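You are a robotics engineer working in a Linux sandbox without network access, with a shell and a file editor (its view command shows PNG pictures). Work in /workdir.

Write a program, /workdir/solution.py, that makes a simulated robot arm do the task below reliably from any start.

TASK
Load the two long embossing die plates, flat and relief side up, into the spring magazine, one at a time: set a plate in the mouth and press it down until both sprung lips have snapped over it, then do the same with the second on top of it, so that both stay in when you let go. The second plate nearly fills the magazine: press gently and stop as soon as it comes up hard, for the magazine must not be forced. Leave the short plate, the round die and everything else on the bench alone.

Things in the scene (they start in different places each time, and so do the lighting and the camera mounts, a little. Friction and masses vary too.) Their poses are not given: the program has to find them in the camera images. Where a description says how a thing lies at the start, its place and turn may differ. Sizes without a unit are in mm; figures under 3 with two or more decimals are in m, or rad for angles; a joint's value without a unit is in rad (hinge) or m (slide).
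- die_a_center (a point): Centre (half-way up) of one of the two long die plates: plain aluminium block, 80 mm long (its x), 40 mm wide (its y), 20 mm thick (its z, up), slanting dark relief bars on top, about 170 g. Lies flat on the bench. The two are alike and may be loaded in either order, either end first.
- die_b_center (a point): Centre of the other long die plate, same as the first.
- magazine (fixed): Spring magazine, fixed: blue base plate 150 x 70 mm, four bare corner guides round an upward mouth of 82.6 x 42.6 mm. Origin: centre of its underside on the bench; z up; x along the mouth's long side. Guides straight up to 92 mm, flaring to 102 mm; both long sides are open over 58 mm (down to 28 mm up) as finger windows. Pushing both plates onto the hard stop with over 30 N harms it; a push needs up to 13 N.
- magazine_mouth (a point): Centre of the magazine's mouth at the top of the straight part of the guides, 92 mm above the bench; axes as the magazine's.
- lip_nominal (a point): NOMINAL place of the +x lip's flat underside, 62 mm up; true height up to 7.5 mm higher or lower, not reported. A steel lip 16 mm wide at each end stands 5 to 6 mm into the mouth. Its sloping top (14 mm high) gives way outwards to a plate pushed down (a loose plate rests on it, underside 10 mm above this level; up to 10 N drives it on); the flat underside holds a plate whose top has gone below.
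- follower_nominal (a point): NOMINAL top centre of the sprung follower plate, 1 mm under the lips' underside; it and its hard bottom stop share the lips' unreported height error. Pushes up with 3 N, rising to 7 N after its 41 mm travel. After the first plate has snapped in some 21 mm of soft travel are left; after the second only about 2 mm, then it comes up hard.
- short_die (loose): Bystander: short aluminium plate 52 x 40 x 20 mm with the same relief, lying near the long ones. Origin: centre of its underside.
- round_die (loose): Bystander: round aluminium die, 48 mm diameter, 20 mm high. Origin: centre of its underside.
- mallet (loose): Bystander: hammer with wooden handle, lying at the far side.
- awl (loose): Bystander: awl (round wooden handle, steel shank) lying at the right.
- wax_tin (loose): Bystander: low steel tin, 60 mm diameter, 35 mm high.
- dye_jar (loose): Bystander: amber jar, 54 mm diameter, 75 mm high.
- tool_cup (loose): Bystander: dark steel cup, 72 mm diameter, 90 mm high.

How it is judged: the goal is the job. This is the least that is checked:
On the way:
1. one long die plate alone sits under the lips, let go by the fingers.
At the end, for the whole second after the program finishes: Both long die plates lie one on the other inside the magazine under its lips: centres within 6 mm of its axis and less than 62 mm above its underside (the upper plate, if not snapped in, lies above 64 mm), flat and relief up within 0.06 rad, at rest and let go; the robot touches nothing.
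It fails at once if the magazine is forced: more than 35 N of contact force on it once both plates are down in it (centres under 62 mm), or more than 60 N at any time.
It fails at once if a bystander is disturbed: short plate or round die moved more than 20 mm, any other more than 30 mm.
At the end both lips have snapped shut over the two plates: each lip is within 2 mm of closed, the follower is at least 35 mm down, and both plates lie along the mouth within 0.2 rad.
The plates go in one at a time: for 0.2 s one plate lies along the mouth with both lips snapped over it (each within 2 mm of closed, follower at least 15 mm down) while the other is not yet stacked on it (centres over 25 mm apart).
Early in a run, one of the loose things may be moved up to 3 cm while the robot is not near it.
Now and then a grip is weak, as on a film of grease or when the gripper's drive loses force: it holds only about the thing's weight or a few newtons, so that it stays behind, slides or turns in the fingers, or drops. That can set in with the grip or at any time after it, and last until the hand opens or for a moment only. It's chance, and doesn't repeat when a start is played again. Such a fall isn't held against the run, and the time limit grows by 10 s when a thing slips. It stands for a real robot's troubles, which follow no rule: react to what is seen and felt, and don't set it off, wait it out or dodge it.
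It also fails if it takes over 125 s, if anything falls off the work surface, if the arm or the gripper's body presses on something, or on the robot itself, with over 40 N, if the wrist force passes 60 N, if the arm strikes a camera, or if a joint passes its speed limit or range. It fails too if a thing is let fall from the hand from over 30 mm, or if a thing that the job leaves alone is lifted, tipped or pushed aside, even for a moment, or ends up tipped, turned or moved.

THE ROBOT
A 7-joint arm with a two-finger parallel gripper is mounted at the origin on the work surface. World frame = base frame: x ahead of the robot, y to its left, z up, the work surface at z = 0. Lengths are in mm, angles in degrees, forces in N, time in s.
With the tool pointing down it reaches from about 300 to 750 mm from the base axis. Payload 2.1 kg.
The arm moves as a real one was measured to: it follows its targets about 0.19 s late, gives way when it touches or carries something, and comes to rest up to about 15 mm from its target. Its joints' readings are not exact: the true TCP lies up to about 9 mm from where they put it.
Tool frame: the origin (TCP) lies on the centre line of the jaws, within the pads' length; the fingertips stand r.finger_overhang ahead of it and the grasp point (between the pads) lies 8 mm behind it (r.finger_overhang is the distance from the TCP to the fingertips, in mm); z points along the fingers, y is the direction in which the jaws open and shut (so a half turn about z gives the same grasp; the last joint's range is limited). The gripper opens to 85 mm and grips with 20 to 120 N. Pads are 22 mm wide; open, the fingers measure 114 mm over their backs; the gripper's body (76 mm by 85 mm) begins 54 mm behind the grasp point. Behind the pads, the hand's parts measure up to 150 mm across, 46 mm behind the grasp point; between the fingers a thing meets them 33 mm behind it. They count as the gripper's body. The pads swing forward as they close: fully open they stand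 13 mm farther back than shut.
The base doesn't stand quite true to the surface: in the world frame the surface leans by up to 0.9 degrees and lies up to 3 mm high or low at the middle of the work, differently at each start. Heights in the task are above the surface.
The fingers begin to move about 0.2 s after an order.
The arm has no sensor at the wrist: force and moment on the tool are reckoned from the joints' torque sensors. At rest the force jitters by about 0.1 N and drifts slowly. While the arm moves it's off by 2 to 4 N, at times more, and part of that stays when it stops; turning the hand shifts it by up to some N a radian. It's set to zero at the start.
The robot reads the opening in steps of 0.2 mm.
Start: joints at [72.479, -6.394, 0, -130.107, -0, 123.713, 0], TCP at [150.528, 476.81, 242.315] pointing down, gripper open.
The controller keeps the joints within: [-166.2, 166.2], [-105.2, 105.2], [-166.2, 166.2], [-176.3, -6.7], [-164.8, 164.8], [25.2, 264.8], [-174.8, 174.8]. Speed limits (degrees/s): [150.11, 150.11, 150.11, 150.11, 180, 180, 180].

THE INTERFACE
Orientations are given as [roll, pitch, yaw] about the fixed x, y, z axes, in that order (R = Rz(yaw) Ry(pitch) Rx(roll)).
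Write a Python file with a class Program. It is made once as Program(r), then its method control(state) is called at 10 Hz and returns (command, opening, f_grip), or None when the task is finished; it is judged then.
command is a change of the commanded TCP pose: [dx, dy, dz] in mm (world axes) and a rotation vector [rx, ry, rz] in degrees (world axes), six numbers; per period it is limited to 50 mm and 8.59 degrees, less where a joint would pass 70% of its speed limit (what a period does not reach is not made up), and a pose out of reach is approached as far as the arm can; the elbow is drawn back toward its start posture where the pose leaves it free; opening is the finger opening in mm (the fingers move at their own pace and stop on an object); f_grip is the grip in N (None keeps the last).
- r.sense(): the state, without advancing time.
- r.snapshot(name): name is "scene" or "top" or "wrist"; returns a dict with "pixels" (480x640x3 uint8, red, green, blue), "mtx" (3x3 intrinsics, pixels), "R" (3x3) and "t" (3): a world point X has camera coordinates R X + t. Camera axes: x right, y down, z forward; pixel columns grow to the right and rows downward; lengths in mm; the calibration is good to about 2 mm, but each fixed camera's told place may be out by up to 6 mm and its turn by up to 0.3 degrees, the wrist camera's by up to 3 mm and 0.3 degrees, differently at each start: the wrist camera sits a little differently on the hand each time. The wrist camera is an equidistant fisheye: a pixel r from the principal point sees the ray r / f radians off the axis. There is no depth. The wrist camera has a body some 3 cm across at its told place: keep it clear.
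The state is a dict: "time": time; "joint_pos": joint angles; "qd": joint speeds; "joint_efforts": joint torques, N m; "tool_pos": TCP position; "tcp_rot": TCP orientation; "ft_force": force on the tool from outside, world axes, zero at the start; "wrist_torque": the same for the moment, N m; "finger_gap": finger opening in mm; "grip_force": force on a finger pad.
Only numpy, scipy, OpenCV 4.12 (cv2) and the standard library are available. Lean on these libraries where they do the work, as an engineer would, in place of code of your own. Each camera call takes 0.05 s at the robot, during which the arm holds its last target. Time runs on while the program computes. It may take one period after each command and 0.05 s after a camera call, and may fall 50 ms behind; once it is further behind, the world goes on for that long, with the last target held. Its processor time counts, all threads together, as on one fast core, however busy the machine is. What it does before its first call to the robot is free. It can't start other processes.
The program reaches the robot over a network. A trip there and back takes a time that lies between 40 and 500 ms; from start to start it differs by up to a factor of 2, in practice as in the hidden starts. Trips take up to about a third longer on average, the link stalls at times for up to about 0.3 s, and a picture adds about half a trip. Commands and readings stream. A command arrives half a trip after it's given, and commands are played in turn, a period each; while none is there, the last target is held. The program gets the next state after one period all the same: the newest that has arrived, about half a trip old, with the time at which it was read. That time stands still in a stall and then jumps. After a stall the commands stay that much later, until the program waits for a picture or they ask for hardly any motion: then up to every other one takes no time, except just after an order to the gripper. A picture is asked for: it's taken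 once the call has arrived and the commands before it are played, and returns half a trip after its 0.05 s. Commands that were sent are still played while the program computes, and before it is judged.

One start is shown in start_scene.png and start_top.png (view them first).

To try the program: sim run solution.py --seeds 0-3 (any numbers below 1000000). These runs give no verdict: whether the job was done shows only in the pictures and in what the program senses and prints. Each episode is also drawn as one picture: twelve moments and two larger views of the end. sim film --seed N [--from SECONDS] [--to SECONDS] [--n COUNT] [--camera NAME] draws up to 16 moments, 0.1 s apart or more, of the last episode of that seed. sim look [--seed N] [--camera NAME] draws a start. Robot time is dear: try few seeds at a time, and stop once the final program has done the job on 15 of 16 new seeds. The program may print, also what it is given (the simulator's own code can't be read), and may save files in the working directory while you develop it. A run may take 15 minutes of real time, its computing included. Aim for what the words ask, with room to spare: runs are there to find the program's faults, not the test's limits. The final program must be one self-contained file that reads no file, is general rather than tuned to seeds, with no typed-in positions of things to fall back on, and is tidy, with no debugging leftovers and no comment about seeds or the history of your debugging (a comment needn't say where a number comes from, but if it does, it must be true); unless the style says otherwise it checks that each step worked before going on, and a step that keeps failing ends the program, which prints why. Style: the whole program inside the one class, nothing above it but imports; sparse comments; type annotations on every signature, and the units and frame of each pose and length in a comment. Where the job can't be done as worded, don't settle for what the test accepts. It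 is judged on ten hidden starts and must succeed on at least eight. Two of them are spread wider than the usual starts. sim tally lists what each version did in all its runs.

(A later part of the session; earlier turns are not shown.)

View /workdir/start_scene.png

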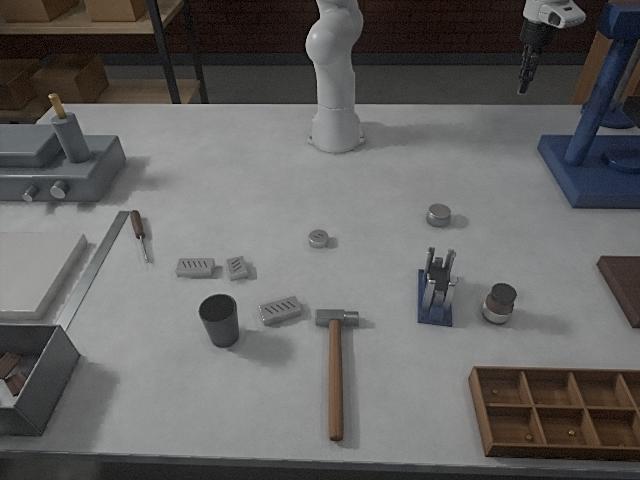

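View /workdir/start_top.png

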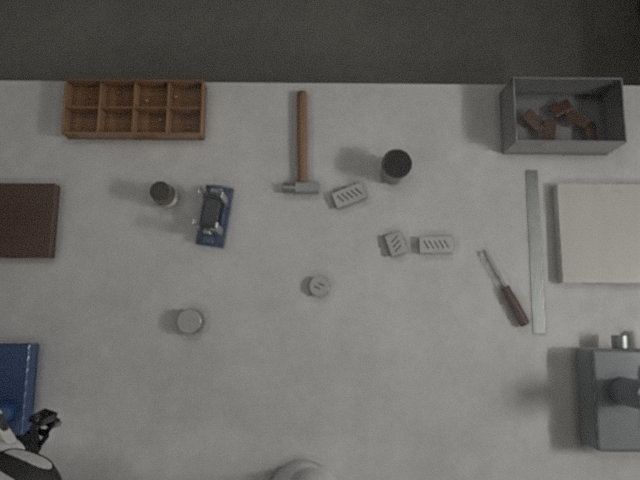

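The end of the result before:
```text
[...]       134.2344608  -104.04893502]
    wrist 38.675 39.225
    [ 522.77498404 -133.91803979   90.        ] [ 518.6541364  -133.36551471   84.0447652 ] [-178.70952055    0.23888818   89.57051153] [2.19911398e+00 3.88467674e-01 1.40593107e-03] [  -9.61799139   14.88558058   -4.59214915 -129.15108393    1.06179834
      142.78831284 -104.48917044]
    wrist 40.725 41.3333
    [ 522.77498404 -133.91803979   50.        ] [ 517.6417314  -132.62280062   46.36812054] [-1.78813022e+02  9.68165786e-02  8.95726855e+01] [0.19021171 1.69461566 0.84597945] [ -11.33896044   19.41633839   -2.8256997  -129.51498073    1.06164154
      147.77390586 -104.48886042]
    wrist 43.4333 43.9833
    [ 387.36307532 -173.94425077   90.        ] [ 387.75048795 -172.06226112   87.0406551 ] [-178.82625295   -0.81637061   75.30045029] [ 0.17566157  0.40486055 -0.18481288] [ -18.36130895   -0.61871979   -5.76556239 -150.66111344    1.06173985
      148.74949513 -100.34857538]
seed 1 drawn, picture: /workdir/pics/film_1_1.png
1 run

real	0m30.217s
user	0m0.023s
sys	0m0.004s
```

```bash
cd /workdir; cat > v0.py <<'E'
import pickle,numpy as np,cv2
from scipy.spatial.transform import Rotation as Ro
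np.set_printoptions(precision=3,suppress=True)
log,sh=pickle.load(open('d/p0.pkl','rb'))
W=[s for s in sh if s[0]=='wrist'][1:]
for n,im,st in W:
    R=Ro.from_euler('xyz',st['tcp_rot'],degrees=True).as_matrix()
    C=-im['R'].T@im['t']
    print(R.T@(C-st['tool_pos']),Ro.from_matrix(R.T@im['R'].T).as_euler('xyz',degrees=True),im.keys())
I=[w[1]['pixels'][...,::-1] for w in W]
cv2.imwrite('m.png',np.vstack([np.hstack(I[i:i+3]) for i in (0,3,6)]))
cv2.imwrite('m2.png',cv2.resize(I[1][100:400,170:480],None,fx=4,fy=4,interpolation=cv2.INTER_CUBIC))
cv2.imwrite('m3.png',cv2.resize(sh[1][1]['pixels'][150:350,200:480,::-1],None,fx=5,fy=5,interpolation=cv2.INTER_CUBIC))
for st,p in log:
    if 15<st['time']<34: print(f"{st['time']:.2f}",p,st['tool_pos']-p,st['ft_force'],st['tcp_rot'][:2],st['finger_gap'])
E
python3 v0.py; python3 -c "import matplotlib"
```

View /workdir/m.png

View /workdir/m2.png

View /workdir/m3.png

```text
[ -81.092    9.729 -132.568] [-18.533  -0.019 -90.031] dict_keys(['pixels', 'mtx', 'R', 't'])
[ -81.111    9.75  -132.519] [-18.51  -0.03 -90.03] dict_keys(['pixels', 'mtx', 'R', 't'])
[ -81.12     9.77  -132.559] [-18.514  -0.031 -90.03 ] dict_keys(['pixels', 'mtx', 'R', 't'])
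[ -81.127    9.785 -132.561] [-18.514  -0.031 -90.029] dict_keys(['pixels', 'mtx', 'R', 't'])
[ -81.126    9.788 -132.56 ] [-18.514  -0.031 -90.029] dict_keys(['pixels', 'mtx', 'R', 't'])
[ -81.107    9.797 -132.635] [-18.478  -0.023 -90.033] dict_keys(['pixels', 'mtx', 'R', 't'])
[ -81.115    9.826 -132.668] [-18.464  -0.021 -90.04 ] dict_keys(['pixels', 'mtx', 'R', 't'])
[ -81.121    9.818 -132.628] [-18.481  -0.022 -90.039] dict_keys(['pixels', 'mtx', 'R', 't'])
[ -81.109    9.805 -132.557] [-18.518  -0.03  -90.031] dict_keys(['pixels', 'mtx', 'R', 't'])
15.21 [457.602  79.181 135.   ] [-3.411 -1.716 -2.374] [-1.65   0.133  1.041] [179.665   1.03 ] 0.0
15.31 [458.302  79.181 135.   ] [-4.117 -1.717 -2.376] [-1.613  0.191  1.01 ] [179.666   1.031] 0.0
15.40 [459.002  79.181 135.   ] [-4.814 -1.71  -2.372] [-1.582  0.181  0.994] [179.665   1.03 ] 0.0
15.52 [459.702  79.181 135.   ] [-5.515 -1.705 -2.374] [-1.556  0.111  0.96 ] [179.666   1.03 ] 0.0
15.61 [460.402  79.181 135.   ] [-6.206 -1.712 -2.376] [-1.625  0.097  0.924] [179.666   1.028] 0.0
15.72 [461.102  79.181 135.   ] [-6.819 -1.757 -2.347] [-1.763  0.122  0.892] [179.663   1.012] 10.764
15.81 [461.802  79.181 135.   ] [-7.418 -1.844 -2.321] [-1.904  0.312  0.682] [179.659   0.994] 24.633
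15.92 [462.502  79.181 135.   ] [-7.981 -1.967 -2.284] [-2.413  0.438  0.545] [179.653   0.971] 40.778999999999996
16.02 [463.202  79.181 135.   ] [-8.515 -2.074 -2.193] [-2.761  0.121  0.883] [179.648   0.951] 55.683
16.12 [463.902  79.181 135.   ] [-8.843 -2.128 -1.927] [-2.529 -0.282  0.61 ] [179.636   0.913] 69.966
16.22 [464.602  79.181 135.   ] [-9.017 -2.139 -1.538] [-2.772 -0.233  0.807] [179.618   0.859] 83.214
16.32 [465.302  79.181 135.   ] [-9.117 -2.15  -1.088] [-2.563  0.323  0.404] [179.597   0.798] 85.077
16.41 [466.002  79.181 135.   ] [-9.302 -2.164 -0.709] [-2.655 -0.439  0.34 ] [179.579   0.745] 85.077
16.52 [466.702  79.181 135.   ] [-9.441 -2.191 -0.305] [-2.82  -0.101  0.211] [179.559   0.688] 85.077
16.62 [467.402  79.181 135.   ] [-9.591 -2.212 -0.029] [-2.797  0.346  0.46 ] [179.544   0.647] 85.077
16.72 [466.702  79.181 135.   ] [-8.26  -2.212  0.101] [-3.254 -0.001  0.687] [179.533   0.618] 85.077
16.82 [466.002  79.181 135.   ] [-6.873 -2.218  0.099] [-3.238 -0.284  0.395] [179.525   0.603] 85.077
16.90 [465.302  79.181 135.   ] [-5.564 -2.225  0.051] [-2.853  0.017  0.159] [179.52    0.594] 85.077
17.02 [464.602  79.181 135.   ] [-3.996 -2.226 -0.035] [-3.208 -0.438  0.4  ] [179.513   0.584] 85.077
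17.12 [463.902  79.181 135.   ] [-2.711 -2.219 -0.136] [-2.86  -0.072  0.323] [179.511   0.58 ] 85.077
17.21 [463.202  79.181 135.   ] [-1.977 -2.203 -0.293] [-3.018  0.501  0.47 ] [179.516   0.596] 85.077
17.32 [462.502  79.181 135.   ] [-1.306 -2.096 -0.316] [-2.847  0.26   0.428] [179.517   0.599] 85.077
17.42 [461.802  79.181 135.   ] [-0.629 -1.949 -0.314] [-2.717  0.252  0.381] [179.517   0.598] 85.077
17.52 [461.102  79.181 135.   ] [ 0.047 -1.815 -0.314] [-2.564  0.061  0.38 ] [179.518   0.599] 85.077
17.61 [460.402  79.181 135.   ] [ 0.732 -1.714 -0.313] [-2.667  0.248  0.362] [179.519   0.598] 85.077
17.72 [459.702  79.181 135.   ] [ 1.415 -1.606 -0.312] [-2.659  0.448  0.202] [179.519   0.598] 85.077
17.82 [459.002  79.181 135.   ] [ 2.096 -1.505 -0.316] [-2.657  0.57   0.394] [179.521   0.598] 85.077
17.92 [458.302  79.181 135.   ] [ 2.778 -1.396 -0.314] [-2.454  0.628  0.474] [179.521   0.597] 85.077
17.99 [457.602  79.181 135.   ] [ 3.465 -1.316 -0.313] [-2.758  0.576  0.393] [179.522   0.596] 85.077
18.11 [456.902  79.181 135.   ] [ 4.111 -1.199 -0.339] [-2.536  0.436  0.551] [179.525   0.6  ] 85.077
18.22 [456.202  79.181 135.   ] [ 4.51  -1.124 -0.554] [-2.508 -0.298  0.871] [179.538   0.628] 85.077
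18.32 [455.502  79.181 135.   ] [ 4.729 -1.091 -0.908] [-2.078 -0.607  0.673] [179.558   0.676] 85.077
18.40 [454.802  79.181 135.   ] [ 4.961 -1.083 -1.26 ] [-2.141 -0.274  0.923] [179.577   0.724] 85.077
18.52 [454.102  79.181 135.   ] [ 5.01  -1.062 -1.739] [-2.342 -0.094  0.76 ] [179.603   0.789] 85.077
18.61 [453.402  79.181 135.   ] [ 5.212 -1.043 -2.105] [-1.888 -0.099  0.421] [179.624   0.839] 85.077
18.72 [452.702  79.181 135.   ] [ 5.33  -1.014 -2.535] [-1.372 -0.66   0.352] [179.648   0.897] 85.077
18.82 [452.002  79.181 135.   ] [ 5.501 -0.995 -2.923] [-1.305 -0.493  0.096] [179.67   0.95] 85.077
18.92 [451.302  79.181 135.   ] [ 5.672 -0.971 -3.309] [-1.108 -0.978  0.644] [179.692   1.003] 85.077
18.99 [450.602  79.181 135.   ] [ 5.965 -0.953 -3.608] [-0.92  -1.371  0.735] [179.709   1.043] 85.077
19.09 [449.902  79.181 135.   ] [ 6.138 -0.934 -3.994] [-0.907 -1.572  0.333] [179.731   1.095] 85.077
19.22 [449.202  79.181 135.   ] [ 6.179 -0.909 -4.463] [-1.066 -1.146  0.658] [179.758   1.16 ] 85.077
19.32 [448.502  79.181 135.   ] [ 6.316 -0.896 -4.723] [-0.579 -0.738  0.423] [179.777   1.2  ] 85.077
19.42 [447.802  79.181 135.   ] [ 6.383 -0.886 -4.828] [-0.35  -0.919 -0.019] [179.79    1.225] 85.077
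19.50 [447.102  79.181 135.   ] [ 6.51  -0.887 -4.824] [-0.621 -1.231  0.41 ] [179.798   1.238] 85.077
19.62 [446.402  79.181 135.   ] [ 6.36  -0.886 -4.742] [-0.775 -0.998  0.206] [179.807   1.248] 85.077
19.72 [447.102  79.181 135.   ] [ 4.905 -0.895 -4.663] [-1.607 -0.751  0.005] [179.815   1.256] 85.077
19.81 [447.802  79.181 135.   ] [ 3.504 -0.91  -4.605] [-1.51  -1.186 -0.218] [179.822   1.266] 85.077
19.92 [448.502  79.181 135.   ] [ 1.973 -0.918 -4.56 ] [-1.193 -1.101 -0.213] [179.832   1.278] 85.077
20.02 [449.202  79.181 135.   ] [ 0.508 -0.932 -4.532] [-1.231 -0.936 -0.358] [179.842   1.292] 85.077
20.11 [449.902  79.181 135.   ] [-0.763 -0.936 -4.487] [-1.469 -0.807 -0.708] [179.846   1.297] 85.077
20.22 [450.602  79.181 135.   ] [-1.547 -0.954 -4.342] [-1.635 -0.71  -0.442] [179.841   1.28 ] 85.077
20.32 [451.302  79.181 135.   ] [-2.116 -1.036 -4.304] [-1.58  -0.68  -0.869] [179.832   1.257] 85.077
20.42 [452.002  79.181 135.   ] [-2.683 -1.152 -4.267] [-1.439 -0.409 -1.016] [179.824   1.235] 85.077
20.52 [452.702  79.181 135.   ] [-3.249 -1.252 -4.231] [-1.476 -0.604 -0.768] [179.816   1.213] 85.077
20.62 [453.402  79.181 135.   ] [-3.821 -1.353 -4.2  ] [-1.334 -0.992 -0.536] [179.808   1.191] 85.077
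20.71 [454.102  79.181 135.   ] [-4.401 -1.424 -4.165] [-1.518 -1.145 -0.098] [179.8    1.17] 85.077
20.81 [454.802  79.181 135.   ] [-4.969 -1.506 -4.13 ] [-1.585 -1.379  0.053] [179.792   1.147] 85.077
20.92 [455.502  79.181 135.   ] [-5.532 -1.592 -4.094] [-1.861 -1.233 -0.35 ] [179.783   1.123] 85.077
21.02 [456.202  79.181 135.   ] [-6.104 -1.678 -4.056] [-1.507 -1.131 -0.21 ] [179.775   1.1  ] 85.077
21.12 [456.902  79.181 135.   ] [-6.677 -1.768 -4.026] [-1.624 -1.385 -0.184] [179.767   1.079] 85.077
21.22 [456.902  79.881 135.   ] [-6.548 -2.552 -3.991] [-1.168 -1.433 -0.39 ] [179.759   1.057] 85.077
21.32 [456.902  80.581 135.   ] [-6.324 -3.321 -3.841] [-1.536 -0.932 -0.128] [179.75    1.033] 85.077
21.41 [456.902  81.281 135.   ] [-5.941 -4.055 -3.567] [-1.593 -0.889  0.024] [179.735   0.995] 85.077
21.51 [456.902  81.981 135.   ] [-5.392 -4.765 -3.166] [-2.072 -0.364 -0.029] [179.714   0.939] 85.077
21.61 [456.902  82.681 135.   ] [-4.868 -5.413 -2.774] [-1.457 -0.454  0.379] [179.693   0.885] 85.077
21.72 [456.902  83.381 135.   ] [-4.586 -5.79  -2.527] [-2.001 -0.419  0.089] [179.679   0.852] 85.077
21.82 [456.902  84.081 135.   ] [-4.549 -5.96  -2.43 ] [-1.339 -0.021  0.288] [179.673   0.839] 85.077
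21.92 [456.902  84.781 135.   ] [-4.591 -6.062 -2.383] [-2.113 -0.278  0.425] [179.675   0.831] 85.077
22.02 [456.902  85.481 135.   ] [-4.626 -6.175 -2.335] [-2.187 -0.595 -0.318] [179.678   0.822] 85.077
22.12 [456.902  86.181 135.   ] [-4.64  -6.319 -2.269] [-1.791 -0.484 -0.193] [179.682   0.81 ] 85.077
22.22 [456.902  86.881 135.   ] [-4.64  -6.481 -2.2  ] [-1.788 -0.677 -0.16 ] [179.686   0.798] 85.077
22.30 [456.902  87.581 135.   ] [-4.632 -6.741 -2.138] [-1.67  -0.752  0.245] [179.688   0.787] 85.077
22.41 [456.902  88.281 135.   ] [-4.629 -6.867 -2.058] [-1.716 -0.615  0.252] [179.692   0.773] 85.077
22.52 [456.902  88.981 135.   ] [-4.623 -6.994 -1.975] [-1.833 -0.719  0.585] [179.695   0.759] 85.077
22.60 [456.902  89.681 135.   ] [-4.621 -7.254 -1.915] [-2.1   -0.097  0.577] [179.698   0.748] 85.077
22.72 [456.902  88.981 135.   ] [-4.616 -5.95  -1.83 ] [-1.882 -0.01   0.24 ] [179.702   0.733] 85.077
22.82 [456.902  88.281 135.   ] [-4.608 -4.738 -1.757] [-1.448 -0.512  0.524] [179.705   0.721] 85.077
22.91 [456.902  87.581 135.   ] [-4.599 -3.561 -1.681] [-1.222 -0.001  0.624] [179.707   0.708] 85.077
22.99 [456.902  86.881 135.   ] [-4.6   -2.436 -1.623] [-1.609  0.036  0.765] [179.71    0.698] 85.077
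23.12 [456.902  86.181 135.   ] [-4.59  -1.234 -1.548] [-1.906  0.522  1.03 ] [179.712   0.685] 85.077
23.22 [456.902  85.481 135.   ] [-4.586 -0.52  -1.543] [-1.739  0.485  0.949] [179.711   0.684] 85.077
23.32 [456.902  84.781 135.   ] [-4.584  0.183 -1.541] [-1.838  0.363  0.944] [179.711   0.684] 85.077
23.42 [456.902  84.081 135.   ] [-4.586  0.883 -1.543] [-1.74   0.477  1.032] [179.711   0.684] 85.077
23.51 [456.902  83.381 135.   ] [-4.585  1.581 -1.543] [-1.815  0.516  1.041] [179.711   0.684] 85.077
23.61 [456.902  82.681 135.   ] [-4.583  2.271 -1.543] [-1.779  0.569  0.936] [179.712   0.685] 85.077
23.72 [456.902  81.981 135.   ] [-4.547  2.772 -1.545] [-1.673  0.473  0.945] [179.711   0.684] 85.077
23.81 [456.902  81.281 135.   ] [-4.477  3.102 -1.543] [-1.543  0.227  0.729] [179.711   0.685] 85.077
23.92 [456.902  80.581 135.   ] [-4.368  3.226 -1.543] [-1.438  0.225  0.272] [179.711   0.684] 85.077
24.02 [456.902  79.881 135.   ] [-4.265  3.377 -1.538] [-1.706  0.618  0.14 ] [179.711   0.684] 85.077
24.11 [456.902  79.181 135.   ] [-4.179  3.588 -1.545] [-1.9    0.214 -0.184] [179.711   0.685] 85.077
24.20 [456.902  78.481 135.   ] [-4.098  3.82  -1.546] [-1.949  0.549  0.279] [179.712   0.685] 85.077
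24.31 [456.902  77.781 135.   ] [-3.993  3.973 -1.542] [-2.257  0.612  0.283] [179.711   0.684] 85.077
24.42 [456.902  77.081 135.   ] [-3.897  4.12  -1.545] [-2.345  0.951  0.122] [179.711   0.685] 85.077
24.52 [456.902  76.381 135.   ] [-3.802  4.306 -1.543] [-1.949  1.025 -0.173] [179.711   0.684] 85.077
24.62 [456.902  75.681 135.   ] [-3.711  4.486 -1.543] [-1.756  0.857 -0.018] [179.711   0.685] 85.077
24.72 [456.902  74.981 135.   ] [-3.616  4.663 -1.538] [-1.908  1.314  0.311] [179.711   0.684] 85.077
24.82 [456.902  74.281 135.   ] [-3.525  4.837 -1.542] [-1.948  0.846  0.138] [179.711   0.684] 85.077
24.91 [456.902  73.581 135.   ] [-3.44   5.046 -1.543] [-1.494  0.554  0.307] [179.712   0.684] 85.077
25.00 [456.902  72.881 135.   ] [-3.351  5.237 -1.542] [-1.376  0.773  0.088] [179.712   0.684] 85.077
25.12 [456.902  72.181 135.   ] [-3.23   5.246 -1.539] [-1.075  0.89   0.184] [179.713   0.684] 85.077
25.22 [456.902  71.481 135.   ] [-3.124  5.301 -1.542] [-1.383  1.298  0.756] [179.714   0.685] 85.077
25.32 [456.902  70.781 135.   ] [-3.008  5.326 -1.539] [-1.257  1.341  0.619] [179.716   0.685] 85.077
25.42 [456.902  70.081 135.   ] [-2.895  5.337 -1.542] [-1.676  0.973  0.461] [179.718   0.685] 85.077
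25.52 [456.902  69.381 135.   ] [-2.782  5.35  -1.54 ] [-1.505  1.173 -0.02 ] [179.72    0.685] 85.077
25.62 [456.902  68.681 135.   ] [-2.672  5.37  -1.542] [-1.389  0.873 -0.058] [179.722   0.685] 85.077
25.72 [456.902  69.381 135.   ] [-2.566  4.002 -1.545] [-0.775  1.325 -0.06 ] [179.724   0.686] 85.077
25.81 [456.902  70.081 135.   ] [-2.462  2.69  -1.54 ] [-1.172  1.314  0.13 ] [179.726   0.685] 85.077
25.92 [456.902  70.781 135.   ] [-2.346  1.253 -1.545] [-1.46   1.508 -0.12 ] [179.727   0.685] 85.077
26.02 [456.902  71.481 135.   ] [-2.241 -0.122 -1.543] [-1.023  0.732  0.003] [179.729   0.686] 85.077
26.10 [456.902  72.181 135.   ] [-2.164 -1.308 -1.543] [-1.072  0.194 -0.391] [179.73    0.686] 85.077
26.19 [456.902  72.881 135.   ] [-2.143 -2.153 -1.543] [-1.668  0.488 -0.472] [179.73    0.686] 85.077
26.31 [456.902  73.581 135.   ] [-2.147 -2.847 -1.547] [-1.492  0.276 -0.469] [179.731   0.686] 85.077
26.42 [456.902  74.281 135.   ] [-2.144 -3.548 -1.546] [-1.582  0.355 -0.57 ] [179.731   0.686] 85.077
26.50 [456.902  74.981 135.   ] [-2.144 -4.246 -1.545] [-1.569  0.379 -0.677] [179.73    0.686] 85.077
26.62 [456.902  75.681 135.   ] [-2.14  -4.949 -1.542] [-1.519  0.288 -0.61 ] [179.731   0.685] 85.077
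26.72 [456.902  76.381 135.   ] [-2.144 -5.646 -1.541] [-1.549  0.315 -0.566] [179.73    0.686] 85.077
26.82 [456.902  77.081 135.   ] [-2.138 -6.352 -1.542] [-1.514  0.143 -0.515] [179.73    0.686] 85.077
26.92 [456.902  77.781 135.   ] [-2.144 -7.047 -1.543] [-1.559  0.203 -0.523] [179.73    0.686] 85.077
27.01 [456.902  78.481 135.   ] [-2.15  -7.673 -1.541] [-1.607  0.255 -0.688] [179.73    0.686] 85.077
27.11 [456.902  79.181 135.   ] [-2.205 -8.058 -1.544] [-1.296 -0.325 -0.436] [179.729   0.687] 85.077
27.22 [456.902  79.181 135.7  ] [-2.292 -7.517 -2.245] [-1.277 -0.702 -0.58 ] [179.726   0.688] 85.077
27.31 [456.902  79.181 136.4  ] [-2.366 -7.025 -2.943] [-1.54  -0.405 -1.009] [179.724   0.689] 85.077
27.42 [456.902  79.181 137.1  ] [-2.458 -6.454 -3.644] [-1.523  0.027 -0.894] [179.721   0.69 ] 85.077
27.50 [456.902  79.181 137.8  ] [-2.526 -6.037 -4.343] [-1.828 -0.544 -0.996] [179.719   0.69 ] 85.077
27.61 [456.902  79.181 138.5  ] [-2.602 -5.563 -5.043] [-1.804 -0.375 -0.485] [179.717   0.691] 85.077
27.72 [456.902  79.181 139.2  ] [-2.634 -5.353 -5.742] [-1.696 -0.382 -0.306] [179.717   0.691] 85.077
27.82 [456.902  79.181 139.9  ] [-2.635 -5.336 -6.439] [-1.746 -0.389 -0.211] [179.716   0.691] 85.077
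27.92 [456.902  79.181 140.6  ] [-2.626 -5.337 -7.133] [-1.807 -0.355 -0.277] [179.716   0.69 ] 85.077
28.02 [456.902  79.181 141.3  ] [-2.487 -5.314 -7.73 ] [-1.719 -0.412 -0.016] [179.71    0.676] 85.077
28.10 [456.902  79.181 142.   ] [-2.219 -5.268 -8.222] [-1.337 -0.389 -0.172] [179.699   0.648] 85.077
28.22 [456.902  79.181 142.7  ] [-1.734 -5.194 -8.553] [-1.067 -0.188 -0.722] [179.679   0.597] 85.077
28.32 [456.902  79.181 143.4  ] [-1.297 -5.115 -8.916] [-1.008 -0.417 -0.565] [179.661   0.552] 85.077
28.39 [456.902  79.181 144.1  ] [-0.982 -5.065 -9.374] [-0.74  -1.101 -0.452] [179.647   0.519] 85.077
28.52 [456.902  79.181 144.8  ] [-0.461 -4.982 -9.677] [-1.294 -0.87  -0.37 ] [179.626   0.465] 85.077
28.62 [456.902  79.181 145.5  ] [ -0.049  -4.911 -10.059] [-1.37  -0.724 -0.728] [179.609   0.421] 85.077
28.71 [456.902  79.181 146.2  ] [  0.323  -4.849 -10.469] [-1.716 -0.53  -1.104] [179.593   0.383] 85.077
28.82 [456.902  79.181 146.9  ] [  0.74   -4.78  -10.767] [-1.347 -0.674 -0.925] [179.572   0.33 ] 85.077
28.92 [456.902  79.181 147.6  ] [  1.073  -4.726 -10.996] [-1.53   0.024 -1.527] [179.55    0.273] 85.077
29.01 [456.902  79.181 148.3  ] [  1.351  -4.678 -11.168] [-1.14   0.376 -0.863] [179.525   0.211] 85.077
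29.11 [456.902  79.181 149.   ] [  1.633  -4.627 -11.236] [-0.783  0.823 -1.324] [179.496   0.138] 85.077
29.20 [456.902  79.181 149.7  ] [  1.88   -4.587 -11.338] [-0.92   0.604 -1.12 ] [179.469   0.07 ] 85.077
29.32 [456.902  79.181 150.4  ] [  2.195  -4.536 -11.278] [-2.011  0.496 -0.847] [179.435  -0.018] 85.077
29.39 [456.902  79.181 151.1  ] [  2.389  -4.5   -11.504] [-2.027  0.301 -0.712] [179.414  -0.072] 85.077
29.52 [456.902  79.181 151.8  ] [  2.704  -4.451 -11.435] [-1.709  0.452 -0.127] [179.379  -0.16 ] 85.077
29.62 [456.902  79.181 152.5  ] [  2.951  -4.409 -11.534] [-1.59   0.164 -0.437] [179.351  -0.229] 85.077
29.69 [456.902  79.181 153.2  ] [  3.139  -4.374 -11.778] [-1.731  0.189 -0.354] [179.331  -0.281] 85.077
29.82 [456.902  79.181 153.9  ] [  3.441  -4.324 -11.719] [-2.146 -0.343 -0.767] [179.298  -0.364] 85.077
29.92 [456.902  79.181 154.6  ] [  3.539  -4.312 -11.8  ] [-1.925 -0.338 -0.799] [179.286  -0.392] 85.077
30.01 [456.902  79.181 155.3  ] [  3.568  -4.312 -11.891] [-1.872 -0.223 -0.347] [179.283  -0.4  ] 85.077
30.12 [456.902  79.181 156.   ] [  3.599  -4.317 -11.822] [-2.668 -0.311 -0.182] [179.279  -0.404] 85.077
30.22 [456.902  79.181 155.3  ] [  3.613  -4.318 -10.398] [-1.972  0.513 -0.939] [179.278  -0.405] 85.077
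30.32 [456.902  79.181 154.6  ] [ 3.633 -4.326 -8.978] [-2.478  0.537 -1.006] [179.277  -0.407] 85.077
30.42 [456.902  79.181 153.9  ] [ 3.641 -4.331 -7.569] [-1.451  1.035 -0.673] [179.275  -0.406] 85.077
30.50 [456.902  79.181 153.2  ] [ 3.646 -4.336 -6.29 ] [-1.078  1.58  -0.691] [179.275  -0.405] 85.077
30.61 [456.902  79.181 152.5  ] [ 3.671 -4.331 -4.898] [-1.257  1.22  -0.723] [179.271  -0.412] 85.077
30.72 [456.902  79.181 151.8  ] [ 3.713 -4.326 -3.99 ] [-1.449  1.271 -0.96 ] [179.265  -0.428] 85.077
30.81 [456.902  79.181 151.1  ] [ 3.714 -4.332 -3.288] [-1.41   1.212 -0.814] [179.265  -0.428] 85.077
30.92 [456.902  79.181 150.4  ] [ 3.714 -4.329 -2.587] [-1.205  1.088 -0.868] [179.265  -0.428] 85.077
31.02 [456.902  79.181 149.7  ] [ 3.712 -4.322 -1.888] [-1.265  1.066 -0.922] [179.265  -0.428] 85.077
31.11 [456.902  79.181 149.   ] [ 3.714 -4.327 -1.187] [-1.259  1.131 -0.94 ] [179.265  -0.428] 85.077
31.22 [456.902  79.181 148.3  ] [ 3.717 -4.329 -0.485] [-1.329  1.097 -0.877] [179.265  -0.428] 85.077
31.32 [456.902  79.181 147.6  ] [ 3.711 -4.325  0.21 ] [-1.391  1.017 -0.904] [179.265  -0.428] 85.077
31.42 [456.902  79.181 146.9  ] [ 3.718 -4.329  0.917] [-1.34   0.957 -0.85 ] [179.265  -0.429] 85.077
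31.51 [456.902  79.181 146.2  ] [ 3.713 -4.328  1.61 ] [-1.436  0.874 -0.881] [179.265  -0.428] 85.077
31.62 [456.902  79.181 145.5  ] [ 3.715 -4.331  2.312] [-1.51   0.943 -0.863] [179.265  -0.428] 85.077
31.72 [456.902  79.181 144.8  ] [ 3.711 -4.329  3.01 ] [-1.507  0.883 -0.901] [179.265  -0.428] 85.077
31.82 [456.902  79.181 144.1  ] [ 3.629 -4.348  3.576] [-1.805  0.895 -0.683] [179.271  -0.412] 85.077
31.92 [456.902  79.181 143.4  ] [ 3.402 -4.381  3.879] [-1.585  1.097 -1.089] [179.29   -0.365] 85.077
31.99 [456.902  79.181 142.7  ] [ 3.175 -4.414  4.142] [-1.578  1.133 -0.321] [179.31   -0.314] 85.077
32.12 [456.902  79.181 142.   ] [ 2.804 -4.479  4.004] [-1.566  0.499 -0.39 ] [179.348  -0.217] 85.077
32.22 [456.902  79.181 141.3  ] [ 2.53  -4.526  4.028] [-2.034  0.164  0.049] [179.379  -0.14 ] 85.077
32.32 [456.902  79.181 140.6  ] [ 2.277 -4.566  4.085] [-1.894  0.119  0.466] [179.408  -0.066] 85.077
32.42 [456.902  79.181 139.9  ] [ 2.027 -4.614  4.157] [-2.031  0.629  0.793] [179.436   0.006] 85.077
32.52 [456.902  79.181 139.2  ] [ 1.774 -4.653  4.242] [-2.339  0.496  1.054] [179.464   0.076] 85.077
32.62 [456.902  79.181 138.5  ] [ 1.537 -4.693  4.344] [-2.567  0.047  1.023] [179.491   0.145] 85.077
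32.70 [456.902  79.181 137.8  ] [ 1.335 -4.728  4.544] [-2.41  -0.098  1.301] [179.514   0.202] 85.077
32.82 [456.902  79.181 137.1  ] [ 1.047 -4.778  4.535] [-2.205  0.46   0.619] [179.546   0.284] 85.077
32.91 [456.902  79.181 136.4  ] [ 0.817 -4.811  4.673] [-1.802 -0.111  0.983] [179.571   0.348] 85.077
33.02 [456.902  79.181 135.7  ] [ 0.541 -4.866  4.7  ] [-2.21  -0.3    1.232] [179.602   0.425] 85.077
33.11 [456.902  79.181 135.   ] [ 0.309 -4.9    4.842] [-2.39  -0.337  0.757] [179.628   0.49 ] 85.077
33.22 [456.902  79.181 144.074] [ 0.043 -4.948 -4.892] [-2.301 -0.271  1.223] [179.657   0.566] 85.077
33.32 [456.902  79.181 160.926] [ -0.217  -4.99  -22.362] [-2.068 -0.205  1.235] [179.686   0.637] 85.077
33.42 [456.902  79.181 170.   ] [ -0.467  -5.036 -32.045] [-1.961 -0.422  0.516] [179.713   0.707] 85.077
33.50 [457.49   77.281 170.   ] [ -1.266  -3.171 -32.557] [-2.48   0.023  0.683] [179.736   0.766] 85.077
33.62 [459.161  71.873 170.   ] [ -3.082   2.218 -32.917] [-2.306 -0.141  0.962] [179.753   0.807] 85.077
33.72 [461.782  63.396 170.   ] [ -4.888  10.823 -31.789] [-2.171  0.161 -0.495] [179.698   0.67 ] 85.077
33.82 [465.215  52.288 170.   ] [ -5.626  22.36  -25.523] [-2.609  0.355 -1.606] [179.528   0.25 ] 85.077
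33.92 [469.327  38.988 170.   ] [ -7.773  35.917 -15.897] [-2.626 -0.113  0.237] [179.391  -0.068] 85.077
Traceback (most recent call last):
  File "<string>", line 1, in <module>
    import matplotlib
ModuleNotFoundError: No module named 'matplotlib'
```

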